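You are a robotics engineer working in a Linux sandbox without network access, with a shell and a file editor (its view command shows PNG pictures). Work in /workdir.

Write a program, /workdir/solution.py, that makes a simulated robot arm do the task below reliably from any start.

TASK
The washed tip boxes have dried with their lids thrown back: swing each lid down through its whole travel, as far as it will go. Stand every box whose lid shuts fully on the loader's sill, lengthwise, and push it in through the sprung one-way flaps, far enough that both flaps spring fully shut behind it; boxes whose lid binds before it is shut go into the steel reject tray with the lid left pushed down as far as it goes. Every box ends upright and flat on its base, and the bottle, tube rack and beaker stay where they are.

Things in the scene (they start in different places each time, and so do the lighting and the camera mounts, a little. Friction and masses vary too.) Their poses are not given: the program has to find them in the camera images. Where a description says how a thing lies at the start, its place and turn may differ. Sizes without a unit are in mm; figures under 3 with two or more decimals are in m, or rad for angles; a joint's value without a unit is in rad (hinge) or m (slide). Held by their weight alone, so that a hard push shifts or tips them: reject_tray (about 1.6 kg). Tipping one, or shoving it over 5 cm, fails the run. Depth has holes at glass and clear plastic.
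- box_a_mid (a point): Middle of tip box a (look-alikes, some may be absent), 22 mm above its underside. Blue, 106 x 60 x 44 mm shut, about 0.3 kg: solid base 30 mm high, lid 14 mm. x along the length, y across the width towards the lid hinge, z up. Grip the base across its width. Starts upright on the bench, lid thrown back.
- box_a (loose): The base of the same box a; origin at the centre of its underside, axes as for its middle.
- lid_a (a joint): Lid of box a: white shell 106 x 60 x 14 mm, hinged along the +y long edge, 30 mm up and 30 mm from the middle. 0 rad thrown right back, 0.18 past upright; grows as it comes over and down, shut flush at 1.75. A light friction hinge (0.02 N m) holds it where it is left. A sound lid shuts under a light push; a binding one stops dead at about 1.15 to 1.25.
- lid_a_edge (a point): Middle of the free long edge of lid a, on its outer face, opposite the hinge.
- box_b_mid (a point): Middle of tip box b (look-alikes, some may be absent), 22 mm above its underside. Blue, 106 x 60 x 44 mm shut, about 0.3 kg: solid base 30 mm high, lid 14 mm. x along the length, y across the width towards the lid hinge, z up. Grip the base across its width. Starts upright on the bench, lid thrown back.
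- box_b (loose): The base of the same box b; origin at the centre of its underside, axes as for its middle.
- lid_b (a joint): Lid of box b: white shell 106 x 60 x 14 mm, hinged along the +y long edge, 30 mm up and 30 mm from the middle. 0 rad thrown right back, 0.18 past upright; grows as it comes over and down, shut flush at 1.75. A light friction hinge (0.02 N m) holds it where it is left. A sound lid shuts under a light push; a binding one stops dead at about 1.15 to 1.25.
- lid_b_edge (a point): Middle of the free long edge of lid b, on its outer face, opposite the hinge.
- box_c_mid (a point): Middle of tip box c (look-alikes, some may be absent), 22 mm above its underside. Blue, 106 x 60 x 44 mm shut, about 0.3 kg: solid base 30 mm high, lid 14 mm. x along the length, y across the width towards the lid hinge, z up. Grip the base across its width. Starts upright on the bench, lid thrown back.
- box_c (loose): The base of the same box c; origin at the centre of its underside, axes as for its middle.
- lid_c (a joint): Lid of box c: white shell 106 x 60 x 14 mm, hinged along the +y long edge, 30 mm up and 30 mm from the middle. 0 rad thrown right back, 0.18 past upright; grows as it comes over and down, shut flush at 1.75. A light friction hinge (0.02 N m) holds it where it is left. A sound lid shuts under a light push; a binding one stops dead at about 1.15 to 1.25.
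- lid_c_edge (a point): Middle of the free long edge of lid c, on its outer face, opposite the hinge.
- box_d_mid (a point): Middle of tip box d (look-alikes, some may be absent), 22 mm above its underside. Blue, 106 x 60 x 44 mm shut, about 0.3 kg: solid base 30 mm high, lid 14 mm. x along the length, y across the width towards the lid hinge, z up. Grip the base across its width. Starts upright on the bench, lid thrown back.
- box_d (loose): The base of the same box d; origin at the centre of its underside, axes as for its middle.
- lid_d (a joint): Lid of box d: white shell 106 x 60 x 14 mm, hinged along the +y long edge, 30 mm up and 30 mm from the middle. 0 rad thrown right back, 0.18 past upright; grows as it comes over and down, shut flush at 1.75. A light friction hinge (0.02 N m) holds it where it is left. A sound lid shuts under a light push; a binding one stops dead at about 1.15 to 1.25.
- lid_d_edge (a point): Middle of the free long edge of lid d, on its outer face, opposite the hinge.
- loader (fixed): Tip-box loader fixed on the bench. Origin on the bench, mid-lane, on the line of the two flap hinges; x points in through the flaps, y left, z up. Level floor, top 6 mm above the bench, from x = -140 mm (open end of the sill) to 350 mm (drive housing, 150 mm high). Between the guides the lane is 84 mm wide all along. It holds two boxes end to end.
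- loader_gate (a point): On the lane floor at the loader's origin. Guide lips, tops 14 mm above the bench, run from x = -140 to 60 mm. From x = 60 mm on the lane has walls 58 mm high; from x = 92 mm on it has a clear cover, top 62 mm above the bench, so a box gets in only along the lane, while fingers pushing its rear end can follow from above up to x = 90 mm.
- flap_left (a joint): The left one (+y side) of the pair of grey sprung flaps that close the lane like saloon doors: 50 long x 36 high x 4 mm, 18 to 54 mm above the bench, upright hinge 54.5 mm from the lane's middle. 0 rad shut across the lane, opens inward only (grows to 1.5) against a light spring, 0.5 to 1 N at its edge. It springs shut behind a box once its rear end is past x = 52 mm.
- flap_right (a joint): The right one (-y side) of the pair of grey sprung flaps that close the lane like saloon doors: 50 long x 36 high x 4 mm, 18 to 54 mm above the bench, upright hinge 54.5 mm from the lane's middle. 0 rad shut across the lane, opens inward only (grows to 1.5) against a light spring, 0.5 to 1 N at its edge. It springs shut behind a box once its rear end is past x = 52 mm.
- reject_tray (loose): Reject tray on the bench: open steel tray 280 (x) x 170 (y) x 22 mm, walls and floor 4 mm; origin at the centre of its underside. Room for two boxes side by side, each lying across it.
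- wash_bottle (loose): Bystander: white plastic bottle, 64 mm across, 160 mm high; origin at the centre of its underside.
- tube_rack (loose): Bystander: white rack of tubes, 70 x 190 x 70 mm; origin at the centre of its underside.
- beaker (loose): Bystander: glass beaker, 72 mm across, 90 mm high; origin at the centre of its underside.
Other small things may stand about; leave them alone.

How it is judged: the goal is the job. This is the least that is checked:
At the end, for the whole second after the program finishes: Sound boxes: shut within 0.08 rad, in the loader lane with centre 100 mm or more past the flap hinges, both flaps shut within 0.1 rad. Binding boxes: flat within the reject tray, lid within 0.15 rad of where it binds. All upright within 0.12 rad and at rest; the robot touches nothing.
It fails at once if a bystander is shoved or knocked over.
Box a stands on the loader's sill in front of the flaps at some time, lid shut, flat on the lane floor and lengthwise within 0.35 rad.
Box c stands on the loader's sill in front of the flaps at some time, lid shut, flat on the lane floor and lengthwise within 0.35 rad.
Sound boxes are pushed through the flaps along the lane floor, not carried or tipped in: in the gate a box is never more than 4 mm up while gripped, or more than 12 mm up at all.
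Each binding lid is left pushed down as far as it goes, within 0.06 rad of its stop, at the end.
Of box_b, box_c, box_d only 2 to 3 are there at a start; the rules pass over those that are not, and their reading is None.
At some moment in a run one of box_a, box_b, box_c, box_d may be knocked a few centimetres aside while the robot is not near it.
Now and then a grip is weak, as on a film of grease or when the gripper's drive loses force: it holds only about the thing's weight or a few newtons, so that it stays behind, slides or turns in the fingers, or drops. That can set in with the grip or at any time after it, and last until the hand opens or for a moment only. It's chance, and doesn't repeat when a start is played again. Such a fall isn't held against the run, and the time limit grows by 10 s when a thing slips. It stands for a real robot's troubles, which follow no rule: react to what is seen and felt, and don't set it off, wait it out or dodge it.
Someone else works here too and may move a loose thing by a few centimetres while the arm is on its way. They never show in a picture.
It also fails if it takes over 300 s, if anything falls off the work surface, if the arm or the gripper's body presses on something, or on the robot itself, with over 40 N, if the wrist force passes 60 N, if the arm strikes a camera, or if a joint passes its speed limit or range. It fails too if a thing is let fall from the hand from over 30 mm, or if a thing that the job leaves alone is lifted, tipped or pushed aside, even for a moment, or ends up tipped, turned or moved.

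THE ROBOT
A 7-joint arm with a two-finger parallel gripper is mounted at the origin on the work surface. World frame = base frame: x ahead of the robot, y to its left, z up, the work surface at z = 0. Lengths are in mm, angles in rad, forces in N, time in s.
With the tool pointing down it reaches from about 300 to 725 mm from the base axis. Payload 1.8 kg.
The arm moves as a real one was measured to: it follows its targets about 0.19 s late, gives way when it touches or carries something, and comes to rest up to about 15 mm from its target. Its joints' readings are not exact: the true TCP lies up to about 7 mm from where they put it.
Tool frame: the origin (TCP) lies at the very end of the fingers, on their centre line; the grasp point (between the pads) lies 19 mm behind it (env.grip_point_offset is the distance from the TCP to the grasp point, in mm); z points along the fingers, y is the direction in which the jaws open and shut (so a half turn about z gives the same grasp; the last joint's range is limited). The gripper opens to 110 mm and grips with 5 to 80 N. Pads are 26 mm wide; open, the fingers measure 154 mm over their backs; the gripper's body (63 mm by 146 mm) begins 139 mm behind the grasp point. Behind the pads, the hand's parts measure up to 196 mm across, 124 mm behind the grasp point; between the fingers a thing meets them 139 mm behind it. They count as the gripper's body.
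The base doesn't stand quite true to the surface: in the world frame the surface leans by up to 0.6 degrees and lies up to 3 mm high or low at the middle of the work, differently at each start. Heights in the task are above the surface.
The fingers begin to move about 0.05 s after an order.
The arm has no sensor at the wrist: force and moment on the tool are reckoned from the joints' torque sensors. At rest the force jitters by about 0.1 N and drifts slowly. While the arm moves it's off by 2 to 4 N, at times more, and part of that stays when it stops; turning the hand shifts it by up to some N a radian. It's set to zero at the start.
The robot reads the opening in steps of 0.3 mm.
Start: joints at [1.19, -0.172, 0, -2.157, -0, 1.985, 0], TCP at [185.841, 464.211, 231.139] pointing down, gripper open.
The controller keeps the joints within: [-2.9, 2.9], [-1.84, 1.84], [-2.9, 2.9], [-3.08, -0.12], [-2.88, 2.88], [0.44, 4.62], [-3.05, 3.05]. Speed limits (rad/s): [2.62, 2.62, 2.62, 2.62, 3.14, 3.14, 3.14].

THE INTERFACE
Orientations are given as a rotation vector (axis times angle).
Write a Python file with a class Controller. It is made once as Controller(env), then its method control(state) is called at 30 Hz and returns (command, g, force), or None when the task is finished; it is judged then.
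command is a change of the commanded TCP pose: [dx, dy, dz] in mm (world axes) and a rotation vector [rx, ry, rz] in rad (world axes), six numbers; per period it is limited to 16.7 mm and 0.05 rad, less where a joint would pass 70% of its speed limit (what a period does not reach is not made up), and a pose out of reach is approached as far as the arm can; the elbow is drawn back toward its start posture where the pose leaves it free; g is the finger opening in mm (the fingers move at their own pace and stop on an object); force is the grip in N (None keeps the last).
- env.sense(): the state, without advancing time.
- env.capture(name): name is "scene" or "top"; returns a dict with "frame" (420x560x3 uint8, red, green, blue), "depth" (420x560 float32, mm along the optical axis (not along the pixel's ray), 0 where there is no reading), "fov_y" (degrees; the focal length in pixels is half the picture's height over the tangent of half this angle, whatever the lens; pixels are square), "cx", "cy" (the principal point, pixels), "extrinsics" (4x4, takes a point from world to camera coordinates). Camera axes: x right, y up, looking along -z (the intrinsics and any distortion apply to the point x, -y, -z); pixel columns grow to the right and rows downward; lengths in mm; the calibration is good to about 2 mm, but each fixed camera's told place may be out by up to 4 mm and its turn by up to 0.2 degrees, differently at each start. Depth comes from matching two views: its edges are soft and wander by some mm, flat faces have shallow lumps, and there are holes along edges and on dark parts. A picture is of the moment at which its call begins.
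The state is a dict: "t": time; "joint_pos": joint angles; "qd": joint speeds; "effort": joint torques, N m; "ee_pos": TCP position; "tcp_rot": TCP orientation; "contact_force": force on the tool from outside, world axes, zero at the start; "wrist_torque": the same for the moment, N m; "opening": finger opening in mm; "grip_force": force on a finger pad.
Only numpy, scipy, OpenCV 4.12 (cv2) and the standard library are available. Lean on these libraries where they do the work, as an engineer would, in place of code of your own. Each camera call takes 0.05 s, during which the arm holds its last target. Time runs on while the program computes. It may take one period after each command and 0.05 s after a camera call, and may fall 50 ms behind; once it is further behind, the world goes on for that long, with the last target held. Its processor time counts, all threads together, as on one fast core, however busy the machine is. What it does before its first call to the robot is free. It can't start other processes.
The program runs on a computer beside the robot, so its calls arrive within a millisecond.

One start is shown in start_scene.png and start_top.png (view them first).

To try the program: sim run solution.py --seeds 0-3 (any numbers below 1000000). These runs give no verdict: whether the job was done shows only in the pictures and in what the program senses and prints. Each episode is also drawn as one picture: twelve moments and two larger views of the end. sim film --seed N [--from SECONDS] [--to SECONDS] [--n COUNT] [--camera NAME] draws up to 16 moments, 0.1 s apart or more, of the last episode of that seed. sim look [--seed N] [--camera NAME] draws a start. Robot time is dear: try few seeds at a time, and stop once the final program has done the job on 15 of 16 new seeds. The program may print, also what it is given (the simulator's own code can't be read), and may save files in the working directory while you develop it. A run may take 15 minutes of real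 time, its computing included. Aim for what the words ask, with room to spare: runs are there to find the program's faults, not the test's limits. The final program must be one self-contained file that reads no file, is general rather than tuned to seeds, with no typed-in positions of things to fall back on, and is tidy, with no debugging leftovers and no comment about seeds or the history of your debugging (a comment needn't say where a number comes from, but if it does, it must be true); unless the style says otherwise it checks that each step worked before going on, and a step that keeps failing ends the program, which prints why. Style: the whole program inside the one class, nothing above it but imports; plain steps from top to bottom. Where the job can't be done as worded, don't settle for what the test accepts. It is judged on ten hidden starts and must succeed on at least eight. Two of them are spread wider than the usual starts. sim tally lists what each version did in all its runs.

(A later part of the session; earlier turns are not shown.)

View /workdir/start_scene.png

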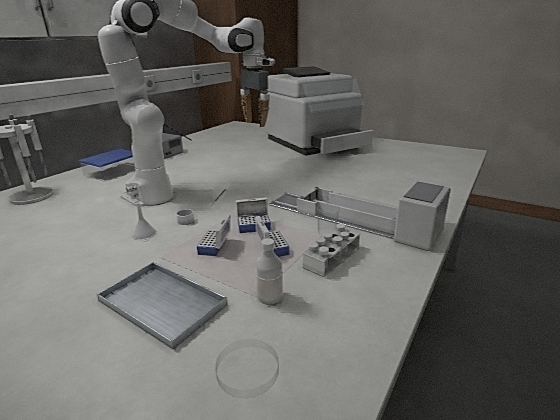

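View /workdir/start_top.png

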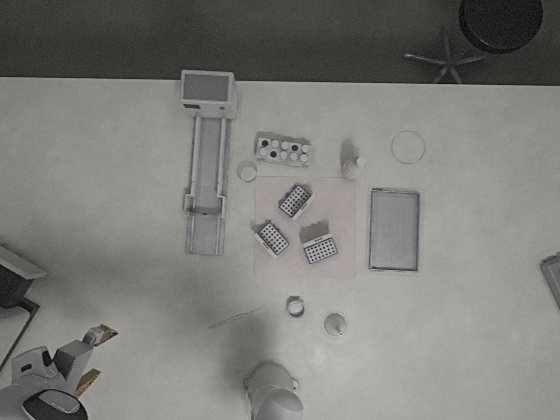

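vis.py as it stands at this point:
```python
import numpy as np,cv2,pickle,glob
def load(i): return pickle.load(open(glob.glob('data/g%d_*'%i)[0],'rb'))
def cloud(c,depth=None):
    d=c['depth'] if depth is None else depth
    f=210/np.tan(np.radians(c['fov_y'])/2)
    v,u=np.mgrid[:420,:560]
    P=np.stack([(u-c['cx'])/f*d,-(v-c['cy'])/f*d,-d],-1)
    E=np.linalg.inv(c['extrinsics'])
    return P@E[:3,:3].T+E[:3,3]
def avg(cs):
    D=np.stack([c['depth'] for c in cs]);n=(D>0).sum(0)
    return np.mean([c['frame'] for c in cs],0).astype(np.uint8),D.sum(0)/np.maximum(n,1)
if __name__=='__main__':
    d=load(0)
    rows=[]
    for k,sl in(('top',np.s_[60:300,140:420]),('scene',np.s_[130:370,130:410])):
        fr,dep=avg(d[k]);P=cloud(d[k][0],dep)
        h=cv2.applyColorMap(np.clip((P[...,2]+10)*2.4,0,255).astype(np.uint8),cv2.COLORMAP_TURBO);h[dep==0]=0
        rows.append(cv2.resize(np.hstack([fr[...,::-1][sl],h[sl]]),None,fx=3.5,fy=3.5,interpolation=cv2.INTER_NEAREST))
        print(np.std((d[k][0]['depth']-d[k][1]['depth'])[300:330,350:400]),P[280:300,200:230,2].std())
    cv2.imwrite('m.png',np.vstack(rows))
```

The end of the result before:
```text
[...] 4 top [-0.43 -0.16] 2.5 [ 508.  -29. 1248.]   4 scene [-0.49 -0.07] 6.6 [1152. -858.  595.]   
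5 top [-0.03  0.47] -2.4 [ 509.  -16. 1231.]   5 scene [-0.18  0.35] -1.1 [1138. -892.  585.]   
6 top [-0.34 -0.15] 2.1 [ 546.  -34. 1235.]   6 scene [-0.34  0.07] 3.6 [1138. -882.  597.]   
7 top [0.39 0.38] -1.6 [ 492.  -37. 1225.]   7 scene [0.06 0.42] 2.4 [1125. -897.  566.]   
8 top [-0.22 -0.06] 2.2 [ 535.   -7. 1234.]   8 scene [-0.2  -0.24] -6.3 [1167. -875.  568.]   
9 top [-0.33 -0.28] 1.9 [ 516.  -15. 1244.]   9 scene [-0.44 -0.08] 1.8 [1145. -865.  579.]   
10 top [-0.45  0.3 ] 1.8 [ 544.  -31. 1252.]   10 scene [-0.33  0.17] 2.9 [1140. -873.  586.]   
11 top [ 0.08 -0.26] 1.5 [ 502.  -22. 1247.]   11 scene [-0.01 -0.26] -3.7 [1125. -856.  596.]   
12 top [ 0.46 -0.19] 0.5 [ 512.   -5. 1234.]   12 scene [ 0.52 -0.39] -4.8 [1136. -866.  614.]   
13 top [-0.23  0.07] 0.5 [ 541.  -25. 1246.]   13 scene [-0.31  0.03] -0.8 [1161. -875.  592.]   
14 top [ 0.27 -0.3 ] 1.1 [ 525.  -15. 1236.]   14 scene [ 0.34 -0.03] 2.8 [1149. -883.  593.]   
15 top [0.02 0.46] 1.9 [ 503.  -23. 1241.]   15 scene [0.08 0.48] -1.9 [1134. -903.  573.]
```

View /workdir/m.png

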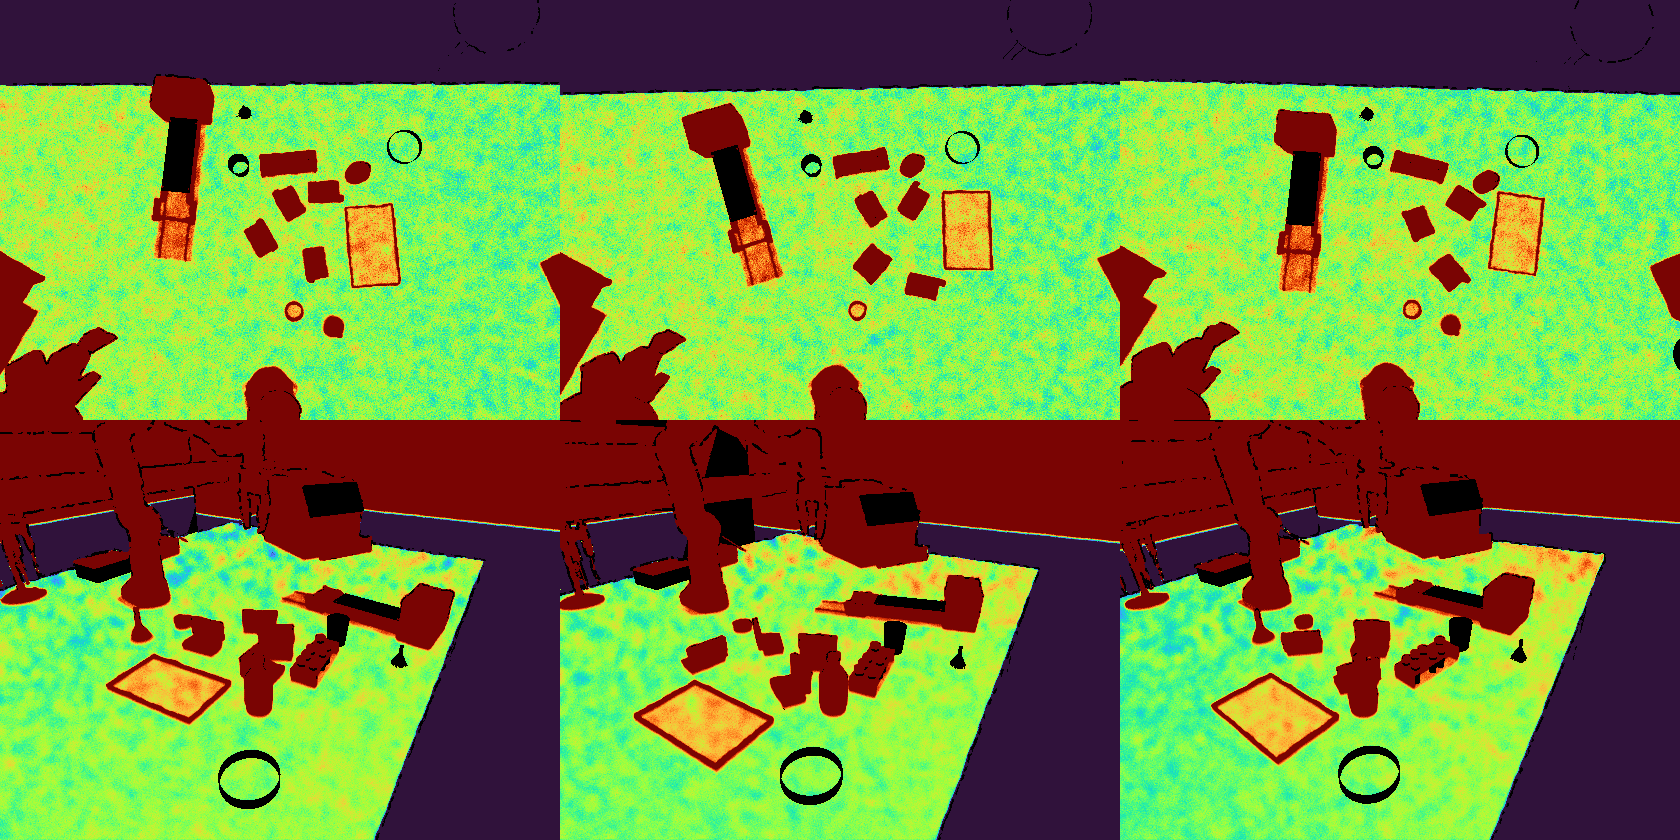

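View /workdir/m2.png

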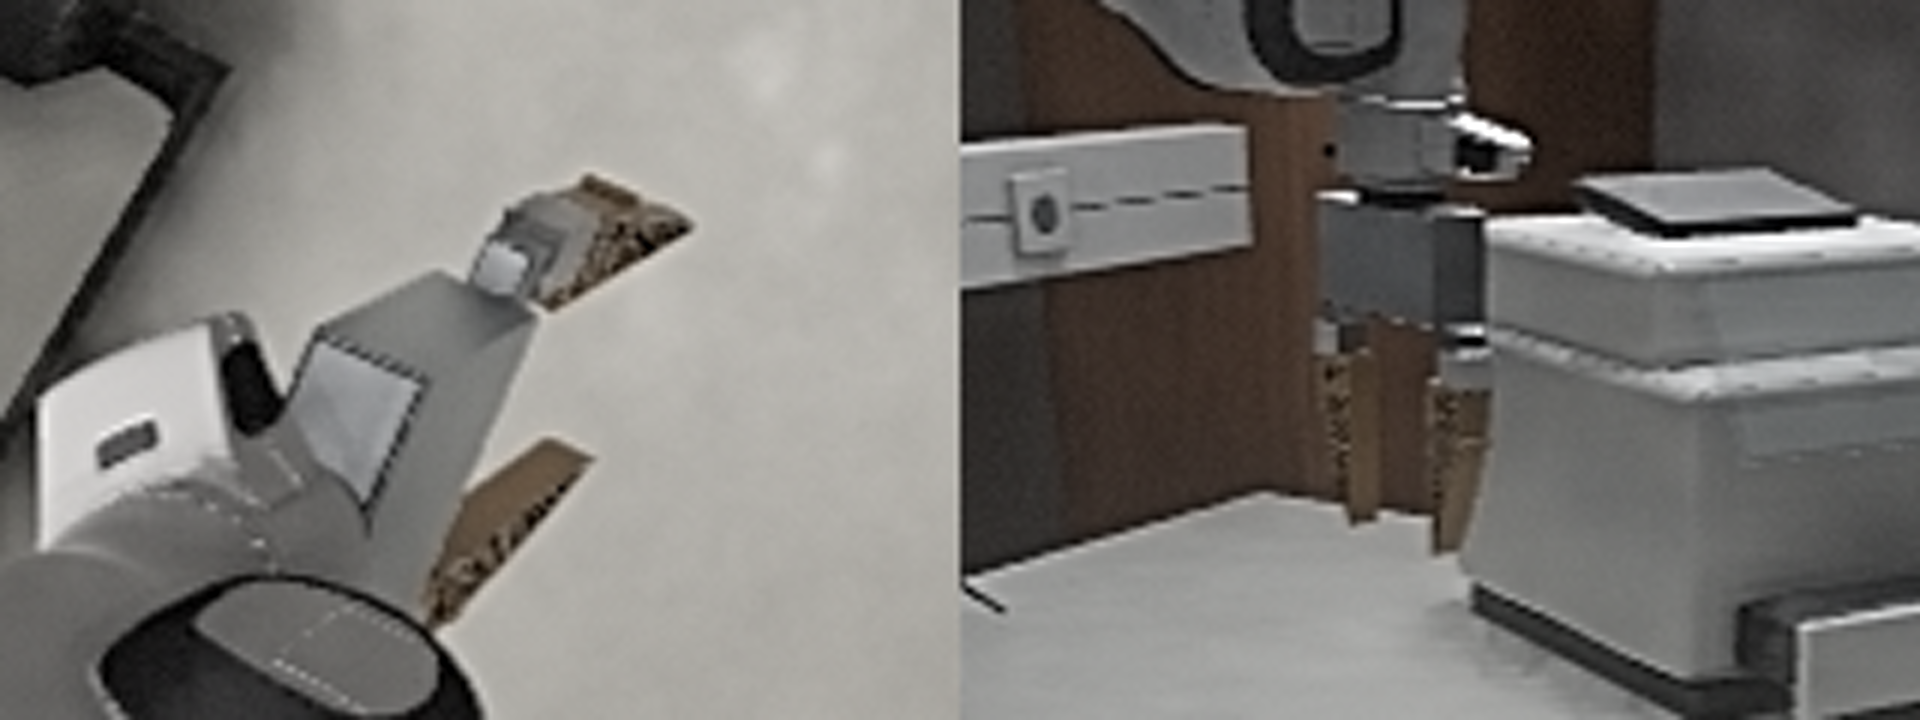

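```bash
cd /workdir; cat > exp1.py <<'E'
import numpy as np, pickle
from scipy.spatial.transform import Rotation as R
class Controller:
    def __init__(s, env):
        s.env=env; s.gen=s.run(); s.log=[]; s.caps={}; s.g=110
    def control(s, st):
        s.st=st
        c=next(s.gen,None)
        if c is None:
            pickle.dump((s.log,s.caps),open('/workdir/exp1.pkl','wb'));return None
        s.p=s.p+c[:3]; s.R=R.from_rotvec(c[3:])*s.R
        s.log.append((st,s.p.copy(),s.R.as_rotvec()))
        return c,s.g,20
    def mv(s,p,yaw,v=250,hold=1.0,tag=None):
        d=np.array(p)-s.p; Rt=R.from_euler('z',yaw)*R.from_euler('x',np.pi); r=(Rt*s.R.inv()).as_rotvec()
        n=int(30*max(np.linalg.norm(d)/v,np.linalg.norm(r)/0.8,.3)*1.5)
        u=np.linspace(0,1,n+1);w=np.diff(u*u*(3-2*u))
        for k in w: yield np.r_[d*k,r*k]
        for i in range(int(hold*30)): yield np.zeros(6)
        st=s.st
        print(round(st['t'],1),p,'err',np.round(st['ee_pos']-s.p,1),np.round((R.from_rotvec(st['tcp_rot'])*s.R.inv()).as_rotvec(),3),'F',np.round(st['contact_force'],1),np.round(st['joint_pos'],2),st['opening'])
        if tag: s.caps[tag]=dict(st=st,top=[s.env.capture('top') for i in range(3)],scene=[s.env.capture('scene') for i in range(3)])
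    def run(s):
        s.p=s.st['ee_pos'].copy(); s.R=R.from_rotvec(s.st['tcp_rot'])
        yield from s.mv([310,0,260],0,tag='park')
        yield from s.mv([600,-380,380],-0.8,tag='open')
        s.g=0
        yield from s.mv([600,-380,380],-0.8,tag='shut')
        yield from s.mv([600,-380,380],0.77,tag='shut2')
        yield from s.mv([420,340,150],0)
        yield from s.mv([420,340,80],0,tag='sill')
        yield from s.mv([420,340,80],1.57,tag='sill2')
        yield from s.mv([420,200,80],0,tag='mid')
        for x in (422,424,426,428,430,428,426,424,422,420): yield from s.mv([x,200,80],0,hold=.5)
        for z in (30,20,10,5,0,-5,-10,-15,-10,-5,0,10,60): yield from s.mv([420,200,z],0,v=60,hold=.6)
E
sim run exp1.py --seeds 0
cat > v3.py <<'E'
from vis import *
log,caps=pickle.load(open('exp1.pkl','rb'))
def proj(c,p):
    q=c['extrinsics']@np.r_[p,1];f=210/np.tan(np.radians(c['fov_y'])/2)
    return c['cx']+f*q[0]/-q[2],c['cy']-f*q[1]/-q[2]
rows=[]
for k in('scene','top'):
    r=[]
    for t in('open','shut','shut2','sill','sill2','mid'):
        c=caps[t];u,v=proj(c[k][0],c['st']['ee_pos'])
        im=cv2.getRectSubPix(avg(c[k])[0][...,::-1].copy(),(80,120),(u,v-(45 if k=='scene' else 0)))
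        r.append(cv2.resize(im,None,fx=4,fy=4,interpolation=cv2.INTER_CUBIC))
    rows.append(np.hstack(r))
rows.append(cv2.copyMakeBorder(np.hstack([avg(caps['park'][k])[0][...,::-1] for k in('top','scene')]),0,0,0,800,0))
cv2.imwrite('m.png',np.vstack(rows))
E
python3 v3.py
```

View /workdir/m.png

```text
seed 0: stopped at 54.57 s: the program stopped with an error, or used up its computing time (54.57 s)
  peaks (forces smoothed over 0.04 s; joint_speed as a share of its limit): {'wrist_N': 23.24, 'joint_speed': 0.45}; upsets: ['box_a knocked at 53.6 s']
  printed:
    Traceback (most recent call last):
      File "/workdir/exp1.py", line 10, in control
        pickle.dump((s.log,s.caps),open('/workdir/exp1.pkl','wb'));return None
        ~~~~~~~~~~~^^^^^^^^^^^^^^^^^^^^^^^^^^^^^^^^^^^^^^^^^^^^^^^
    OSError: [Errno 27] File too large
    3.9 [310, 0, 260] err [-6.  -2.4 -4.6] [-0.011  0.006 -0.011] F [ 6.6 -5.  -0.9] [ 0.23 -0.83 -0.17 -2.61 -0.14  1.78  0.15] 110.088
    8.1 [600, -380, 380] err [-8.9 12.4 -9.4] [ 0.002 -0.005  0.025] F [  6.  -10.5  -0.1] [-0.53  0.72 -0.09 -0.53  0.07  1.25  0.2 ] 110.088
    9.8 [600, -380, 380] err [-8.9 12.3 -9.4] [ 0.001 -0.005  0.025] F [  5.6 -11.1  -0.1] [-0.54  0.72 -0.04 -0.53  0.03  1.25  0.21] 0.5559999999999999
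    14.1 [600, -380, 380] err [-11.6   8.8 -10.1] [ 0.005 -0.004 -0.006] F [ 2.2 -0.9 -0. ] [-0.58  0.72  0.04 -0.52 -0.02  1.24 -1.32] 0.5559999999999999
    20.0 [420, 340, 150] err [-18.7   5.6  -9.1] [0.001 0.005 0.018] F [ 5.8 -6.5 -0.6] [ 0.42  0.    0.29 -2.2   0.    2.2   0.69] 0.5559999999999999
    21.4 [420, 340, 80] err [-15.7   7.8 -13.7] [-0.004  0.01   0.018] F [ 5.3 -5.2  0.3] [ 0.54  0.13  0.17 -2.24 -0.03  2.37  0.71] 0.5559999999999999
    25.7 [420, 340, 80] err [-11.6   5.  -13.9] [-0.009  0.002 -0.   ] F [-4.9  1.5 -0. ] [ 0.61  0.13  0.1  -2.24 -0.03  2.37 -0.85] 0.5559999999999999
    29.9 [420, 200, 80] err [-11.1  10.  -11.5] [-0.009  0.008  0.022] F [ 5.3 -3.8 -0.8] [ 0.52 -0.07 -0.04 -2.49 -0.01  2.42  0.46] 0.5559999999999999
    31.1 [422, 200, 80] err [-12.3   9.3 -11.4] [-0.009  0.007  0.02 ] F [ 5.2 -4.2 -0.3] [ 0.51 -0.07 -0.04 -2.49 -0.01  2.42  0.46] 0.5559999999999999
    32.1 [424, 200, 80] err [-13.6   8.7 -11.4] [-0.009  0.005  0.019] F [ 5.2 -4.3 -0.2] [ 0.5  -0.07 -0.03 -2.49 -0.01  2.42  0.46] 0.5559999999999999
    33.0 [426, 200, 80] err [-14.8   8.2 -11.2] [-0.009  0.004  0.017] F [ 4.8 -4.7  0.2] [ 0.5  -0.07 -0.03 -2.49 -0.01  2.42  0.46] 0.5559999999999999
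    33.9 [428, 200, 80] err [-16.1   7.6 -11.1] [-0.008  0.003  0.015] F [ 4.5 -4.6 -0.2] [ 0.49 -0.07 -0.02 -2.49 -0.01  2.42  0.46] 0.5559999999999999
    34.9 [430, 200, 80] err [-17.3   7.  -11. ] [-0.008  0.002  0.014] F [ 4.9 -4.9  0.1] [ 0.49 -0.07 -0.02 -2.49 -0.01  2.42  0.46] 0.5559999999999999
    35.8 [428, 200, 80] err [-15.6   7.7 -11. ] [-0.008  0.002  0.015] F [ 5.1 -5.8 -0.1] [ 0.49 -0.07 -0.02 -2.49 -0.01  2.42  0.46] 0.5559999999999999
    36.7 [426, 200, 80] err [-14.    8.4 -11. ] [-0.008  0.002  0.017] F [ 5.4 -5.8 -0.1] [ 0.49 -0.07 -0.02 -2.49 -0.01  2.42  0.46] 0.5559999999999999
    37.7 [424, 200, 80] err [-12.3   9.  -11. ] [-0.008  0.002  0.019] F [ 5.7 -6.7  0.1] [ 0.49 -0.07 -0.01 -2.49 -0.01  2.42  0.46] 0.5559999999999999
    38.6 [422, 200, 80] err [-10.6   9.6 -11. ] [-0.008  0.002  0.02 ] F [ 6.1 -7.   0. ] [ 0.49 -0.07 -0.01 -2.49 -0.01  2.42  0.46] 0.5559999999999999
    39.5 [420, 200, 80] err [ -9.9   9.7 -11.7] [-0.009  0.003  0.022] F [ 6.4 -6.2  0.3] [ 0.49 -0.07 -0.01 -2.49 -0.01  2.42  0.46] 0.5559999999999999
    41.4 [420, 200, 30] err [-13.8   8.   -7. ] [-0.008  0.001  0.023] F [ 4.6 -4.4  1.3] [ 0.49  0.02 -0.01 -2.54 -0.01  2.55  0.46] 0.5559999999999999
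    42.4 [420, 200, 20] err [-13.8   8.   -6.8] [-0.008  0.001  0.023] F [ 5.6 -5.3  0.7] [ 0.49  0.05 -0.01 -2.54 -0.01  2.58  0.46] 0.5559999999999999
    43.4 [420, 200, 10] err [-13.3   8.3  -4.6] [-0.007 -0.001  0.023] F [ 3.7 -6.   6. ] [ 0.49  0.07 -0.01 -2.54 -0.01  2.61  0.46] 0.5559999999999999
    44.5 [420, 200, 5] err [-13.4   8.2   0.4] [-0.007 -0.001  0.023] F [ 3.9 -6.1  6.3] [ 0.49  0.07 -0.01 -2.54 -0.01  2.61  0.46] 0.5559999999999999
    45.5 [420, 200, 0] err [-13.3   8.3   5.1] [-0.006 -0.002  0.023] F [ 2.9 -6.8 10.1] [ 0.49  0.07 -0.01 -2.54 -0.01  2.61  0.46] 0.5559999999999999
    46.5 [420, 200, -5] err [-13.3   8.3   9.9] [-0.006 -0.003  0.023] F [ 1.6 -7.4 14.4] [ 0.49  0.07 -0.01 -2.54 -0.01  2.61  0.46] 0.5559999999999999
    47.6 [420, 200, -10] err [-13.3   8.3  14.6] [-0.005 -0.004  0.023] F [ 0.5 -7.6 18.6] [ 0.49  0.07 -0.01 -2.55 -0.01  2.61  0.46] 0.5559999999999999
    48.6 [420, 200, -15] err [-13.2   8.4  19.5] [-0.005 -0.005  0.023] F [-0.4 -8.5 22.6] [ 0.49  0.07 -0.01 -2.55 -0.01  2.62  0.46] 0.5559999999999999
    49.6 [420, 200, -10] err [-13.2   8.3  14.5] [-0.005 -0.005  0.023] F [-0.5 -8.5 22. ] [ 0.49  0.07 -0.01 -2.55 -0.01  2.62  0.46] 0.5559999999999999
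    50.7 [420, 200, -5] err [-13.1   8.4   9.6] [-0.005 -0.005  0.023] F [-0.5 -8.4 19.2] [ 0.49  0.07 -0.01 -2.55 -0.01  2.62  0.46] 0.5559999999999999
    51.7 [420, 200, 0] err [-13.1   8.4   4.8] [-0.005 -0.005  0.023] F [ 0.  -8.4 15.9] [ 0.49  0.07 -0.01 -2.55 -0.01  2.62  0.46] 0.5559999999999999
    52.7 [420, 200, 10] err [-12.9   8.5  -4.8] [-0.004 -0.006  0.023] F [ 1.6 -7.9  8.2] [ 0.49  0.07 -0.01 -2.55 -0.01  2.62  0.46] 0.5559999999999999
    54.6 [420, 200, 60] err [ -9.7  10.1 -13.8] [ 0.001 -0.017  0.022] F [ 5.8 -5.9 -0.9] [ 0.49 -0.03 -0.01 -2.53 -0.01  2.52  0.46] 0.5559999999999999
seed 0 drawn, picture: /workdir/pics/film_17_0.png
1 run
Traceback (most recent call last):
  File "/workdir/v3.py", line 2, in <module>
    log,caps=pickle.load(open('exp1.pkl','rb'))
             ~~~~~~~~~~~^^^^^^^^^^^^^^^^^^^^^^^
_pickle.UnpicklingError: pickle data was truncated
```

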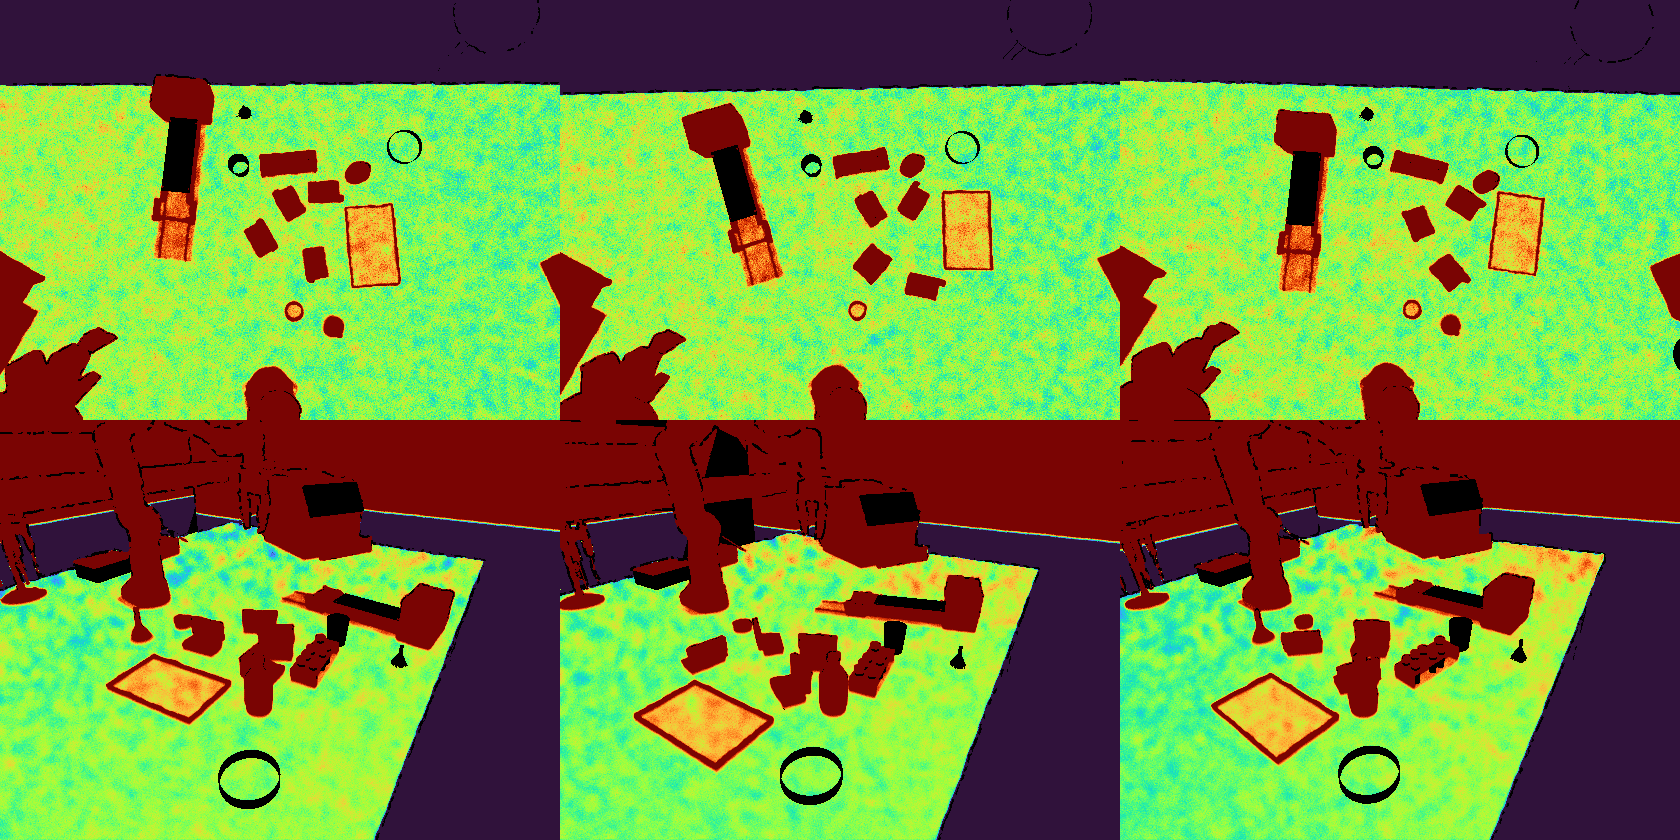

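```bash
cd /workdir; ls -la exp1.pkl; cat > exp1.py <<'E'
import numpy as np, pickle
from collections import deque
from scipy.spatial.transform import Rotation as R
def avg(cs):
    D=np.stack([c['depth'] for c in cs]);n=(D>0).sum(0)
    return dict(cs[0],frame=np.mean([c['frame'] for c in cs],0).astype(np.uint8),depth=(D.sum(0)/np.maximum(n,1)).astype('f4'))
class Controller:
    def __init__(s, env):
        s.env=env; s.gen=s.run(); s.log=[]; s.caps={}; s.g=110; s.ref=None
        s.kp=0.5;s.ki=3
    def control(s, st):
        s.st=st
        if s.ref is None:
            s.ref=np.r_[st['ee_pos'],1.19];s.hist=deque([s.ref]*6,6);s.I=np.zeros(6);s.sent=np.r_[s.ref[:3],0,0,1.19]
        if next(s.gen,0)==0:
            pickle.dump((s.log,s.caps),open('/workdir/exp1.pkl','wb'));return None
        old=s.hist[0];s.hist.append(s.ref)
        e=np.r_[old[:3]-st['ee_pos'],(R.from_euler('xz',[np.pi,old[3]])*R.from_rotvec(st['tcp_rot']).inv()).as_rotvec()]
        s.I+=s.ki*e/30
        want=np.r_[s.ref[:3],0,0,s.ref[3]]+s.I+s.kp*e
        f=lambda v:R.from_rotvec([v[3],v[4],0])*R.from_euler('z',v[5])
        c=np.r_[want[:3]-s.sent[:3],(f(want)*f(s.sent).inv()).as_rotvec()];s.sent=want
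        s.log.append((st,s.ref.copy(),e,want))
        return c,s.g,20
    def mv(s,p,yaw,v=250,hold=1.0,tag=None):
        a=s.ref;d=np.r_[p,yaw]-a
        n=int(30*max(np.linalg.norm(d[:3])/v,abs(d[3])/1.0,.3)*1.5);i0=len(s.log)
        for u in np.linspace(0,1,n+1)[1:]:
            s.ref=a+d*u*u*(3-2*u);yield
        for i in range(int(hold*30)): yield
        st=s.st;E=np.array([l[2] for l in s.log[i0:]]);N=np.linalg.norm(E[:,:3],axis=1)
        print(round(st['t'],1),p,'max',abs(E[:,:3]).max(0).round(1),'tail',N[n::5].round(1),E[-1,3:].round(3),'F',np.round(st['contact_force'],1))
        if tag: s.caps[tag]=dict(st=st,top=avg([s.env.capture('top') for i in range(3)]),scene=avg([s.env.capture('scene') for i in range(3)]))
    def run(s):
        yield from s.mv([310,0,260],0,tag='park')
        yield from s.mv([560,-350,300],-0.8,tag='open')
        s.g=0
        yield from s.mv([560,-350,300],-0.8,tag='shut')
        yield from s.mv([560,-350,300],0.77,tag='shut2')
        yield from s.mv([420,340,150],0)
        yield from s.mv([420,340,80],0,tag='sill')
        yield from s.mv([420,340,80],1.57,tag='sill2')
        yield from s.mv([420,200,80],0,tag='mid')
        for s.kp,s.ki in((.5,3),(1,4),(1.5,6),(1,7)):
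            print(s.kp,s.ki)
            for p in ([420,200,30],[420,200,80],[470,200,80],[470,250,80],[420,200,80]): yield from s.mv(p,0,v=70,hold=.9)
E
sim run exp1.py --seeds 0
sed -i "s/c\[k\]\[0\]/c[k]/; s/avg(c\[k\])\[0\]/c[k]['frame']/; s/avg(caps\['park'\]\[k\])\[0\]/caps['park'][k]['frame']/" v3.py; python3 v3.py
```

View /workdir/m.png

```text
-rw-r--r-- 1 agent agent 67108864 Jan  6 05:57 exp1.pkl
seed 0: ran (70.07 s)
  peaks (forces smoothed over 0.04 s; joint_speed as a share of its limit): {'wrist_N': 9.14, 'joint_speed': 0.33}; upsets: ['box_a knocked at 52.8 s']
  printed:
    3.9 [310, 0, 260] max [3.  8.1 4.2] tail [2.  5.9 7.1 2.6 1.9 2.8] [ 0.002 -0.004  0.001] F [ 5.8 -6.5 -1.4]
    7.7 [560, -350, 300] max [7.8 3.8 1.8] tail [4.3 6.6 7.4 7.7 7.8 4.9] [-0.01  -0.003  0.002] F [  6.4 -10.9  -1.3]
    9.5 [560, -350, 300] max [2.6 3.4 1.4] tail [0.8 0.4 0.4 0.5 0.4 0.2] [-0.001 -0.     0.   ] F [  4.5 -11.    0.2]
    13.1 [560, -350, 300] max [0.7 1.2 0.1] tail [0.1 0.1 0.1 0.1 0.1 0.1] [-0.     0.    -0.013] F [ 3.3 -0.1 -0.7]
    18.7 [420, 340, 150] max [6.  3.4 3.3] tail [1.4 1.5 1.6 1.7 1.8 1.9] [ 0.001 -0.001  0.004] F [ 4.7 -7.  -1.1]
    20.1 [420, 340, 80] max [ 6.2  4.9 16.9] tail [15.7  3.8 17.2  8.5  8.1  5.1] [ 0.002  0.01  -0.002] F [ 6.2 -3.8  0.5]
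    23.8 [420, 340, 80] max [2.9 1.1 1.8] tail [0.4 0.4 0.5 0.5 0.6 0.7] [-0.    -0.001 -0.009] F [-2.6  0.4 -0.1]
    27.4 [420, 200, 80] max [3.4 3.2 4. ] tail [1.3 1.2 1.1 1.  1.  1. ] [-0.003 -0.     0.014] F [ 5.  -6.  -1.1]
    0.5 3
    29.7 [420, 200, 30] max [1.7 1.  5.9] tail [1.6 1.6 1.8 1.8 1.8 1.8] [ 0.001 -0.    -0.001] F [ 5.6 -5.2  0.5]
    31.6 [420, 200, 80] max [4.  1.8 5. ] tail [2.3 1.7 1.9 1.9 1.9 1.9] [-0.002  0.001 -0.   ] F [ 6.1 -5.8 -0.4]
    33.6 [470, 200, 80] max [3.  0.4 1.6] tail [1.2 2.6 2.9 2.8 2.8 2.8] [ 0.002 -0.002 -0.   ] F [ 3.3 -6.3  0.8]
    35.6 [470, 250, 80] max [3.3 5.2 5.1] tail [3.2 1.3 2.2 2.1 2.1 2.2] [-0.001 -0.003  0.   ] F [ 5.4 -6.7  0.1]
    38.0 [420, 200, 80] max [4.3 4.9 1.7] tail [2.  2.6 2.6 2.5 2.4 2.4] [-0.001  0.002  0.   ] F [ 6.5 -5.9 -0.2]
    1 4
    39.9 [420, 200, 30] max [1.8 0.9 2.7] tail [0.5 0.9 1.4 1.4 1.4 1.4] [ 0.001 -0.    -0.   ] F [ 5.7 -4.4  1. ]
    41.9 [420, 200, 80] max [3.5 1.2 4.4] tail [0.4 1.1 1.1 1.  0.9 0.9] [-0.  0. -0.] F [ 5.5 -5.  -1.5]
    43.9 [470, 200, 80] max [5.5 0.9 3.5] tail [2.5 1.9 2.5 1.8 1.7 1.7] [ 0.003 -0.002 -0.   ] F [ 5.3 -5.1  0. ]
    45.8 [470, 250, 80] max [3.9 4.5 3.2] tail [2.7 2.5 3.4 2.7 2.5 2.1] [-0.001 -0.002  0.001] F [ 5.5 -6.6 -1.3]
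    48.2 [420, 200, 80] max [2.2 2.1 1.5] tail [2.  2.6 2.3 2.2 2.2 2.2] [-0.001  0.002  0.   ] F [ 5.7 -4.9  0.1]
    1.5 6
    50.2 [420, 200, 30] max [3.1 1.3 4.6] tail [2.9 0.8 4.7 2.3 3.5 1.8] [-0.001  0.005 -0.001] F [ 6.5 -6.2 -0.6]
    52.2 [420, 200, 80] max [6.  2.9 6.5] tail [4.5 3.1 6.4 5.6 3.5 2.6] [-0.003  0.006 -0.001] F [ 4.1 -7.3 -2.6]
    54.1 [470, 200, 80] max [5.9 3.2 6.2] tail [4.4 7.3 3.7 7.5 3.2 6.5] [-0.005  0.009 -0.005] F [ 6.2 -6.2  0.5]
    56.1 [470, 250, 80] max [ 6.2 10.8  4.1] tail [ 6.3  7.8  7.1  9.   1.3 11.5] [-0.001 -0.002 -0.013] F [ 3.9 -3.9 -1.4]
    58.5 [420, 200, 80] max [21.7 42.2  2. ] tail [14.  39.9 29.2 28.3 42.3 14.6] [-0.003  0.005  0.032] F [ 7.5 -6.5 -0.2]
    1 7
    60.5 [420, 200, 30] max [27.  49.   5.6] tail [54.2  4.3 53.8  3.8 54.6  7. ] [-0.002  0.003  0.046] F [  8.7 -10.9  -0.4]
    62.4 [420, 200, 80] max [25.3 49.8  7.8] tail [50.5 13.5 51.8 18.1 50.  21.3] [-0.005 -0.007  0.051] F [  8.2 -13.5  -0.9]
    64.4 [470, 200, 80] max [29.7 50.8  5.5] tail [51.4 23.1 48.2 27.7 46.2 33.2] [ 0.005 -0.001  0.046] F [  8.7 -14.2   0.6]
    66.4 [470, 250, 80] max [27.5 56.6  3.6] tail [45.1 30.3 50.5 27.7 45.9 34.3] [ 0.007 -0.001  0.046] F [  8.7 -13.1  -0.3]
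    68.8 [420, 200, 80] max [29.3 53.1  3.9] tail [ 3.4 55.4  6.6 52.2 13.1 51.2] [ 0.004 -0.001 -0.015] F [ 1.3  1.9 -0.9]
seed 0 drawn, picture: /workdir/pics/film_18_0.png
1 run
```

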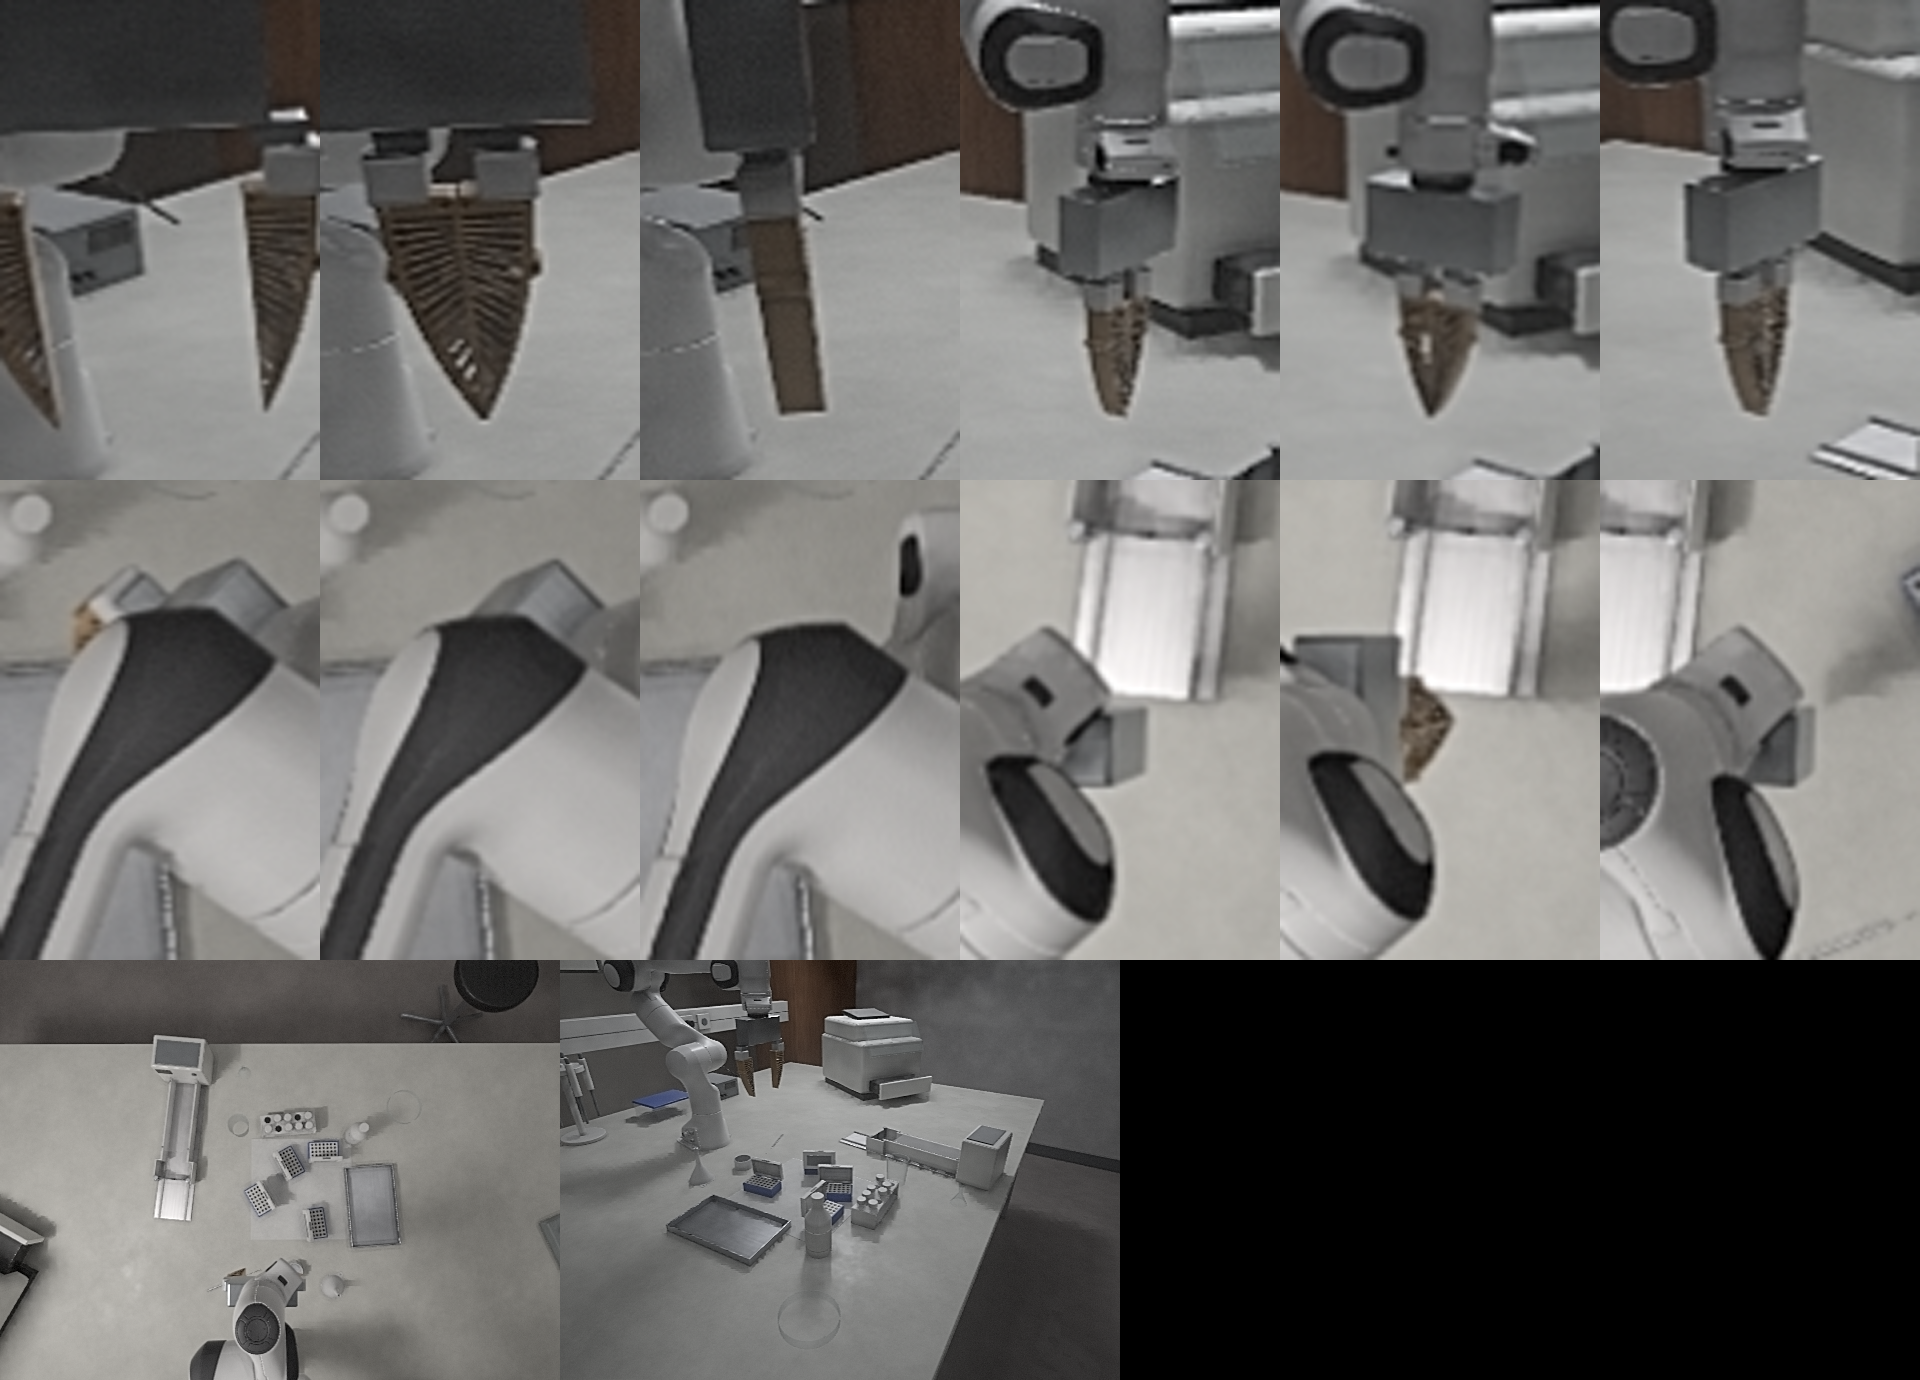

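```bash
cd /workdir; cat > ident.py <<'E'
import pickle,numpy as np,cv2
log,caps=pickle.load(open('exp1.pkl','rb'))
t=np.array([l[0]['t'] for l in log]);X=np.array([l[0]['ee_pos'] for l in log]);U=np.array([l[3][:3] for l in log]);Rf=np.array([l[1][:3] for l in log])
from scipy.optimize import least_squares
def sim(u,x0,p):
    w,z,d,f,b=p;x=x0;v=0;o=[];tt=np.arange(len(u)*8)/240
    uu=np.interp(tt-d,np.arange(len(u))/30,u)
    for i,a in enumerate(uu):
        if i%8==0:o.append(x)
        v+=(w*w*(a+b-x)-2*z*w*v)/240
        v=np.sign(v)*max(abs(v)-w*w*f/240,0);x+=v/240
    return np.array(o)
m=(t>28)&(t<62)
for k in range(3):
    r=least_squares(lambda p:sim(U[m,k],X[m,k][0],p)-X[m,k],[10,.6,.05,5,(X-U)[m,k].mean()],diff_step=1e-2)
    print(k,r.x.round(3),r.fun.std())
img=np.full((1200,1800,3),255,np.uint8)
m=(t>13)&(t<40)
for k in range(3):
    for Y,c in((X-np.roll(Rf,6,0),(0,0,255)),(U-Rf,(255,0,0)),(np.gradient(Rf,axis=0),(0,150,0))):
        cv2.polylines(img,[np.c_[(t[m]-13)*66,200+400*k-8*Y[m,k]].astype(np.int32)],False,c)
    cv2.line(img,(0,200+400*k),(1800,200+400*k),(0,0,0))
cv2.imwrite('m.png',img)
E
python3 ident.py
```

View /workdir/m.png

```text
0 [ 9.642  0.582  0.104  3.613 -1.119] 2.5175552880921432
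1 [9.107 0.578 0.096 4.385 2.085] 4.860489393942132
2 [ 8.88   0.652  0.082  4.656 -2.149] 2.0462019968758143
```

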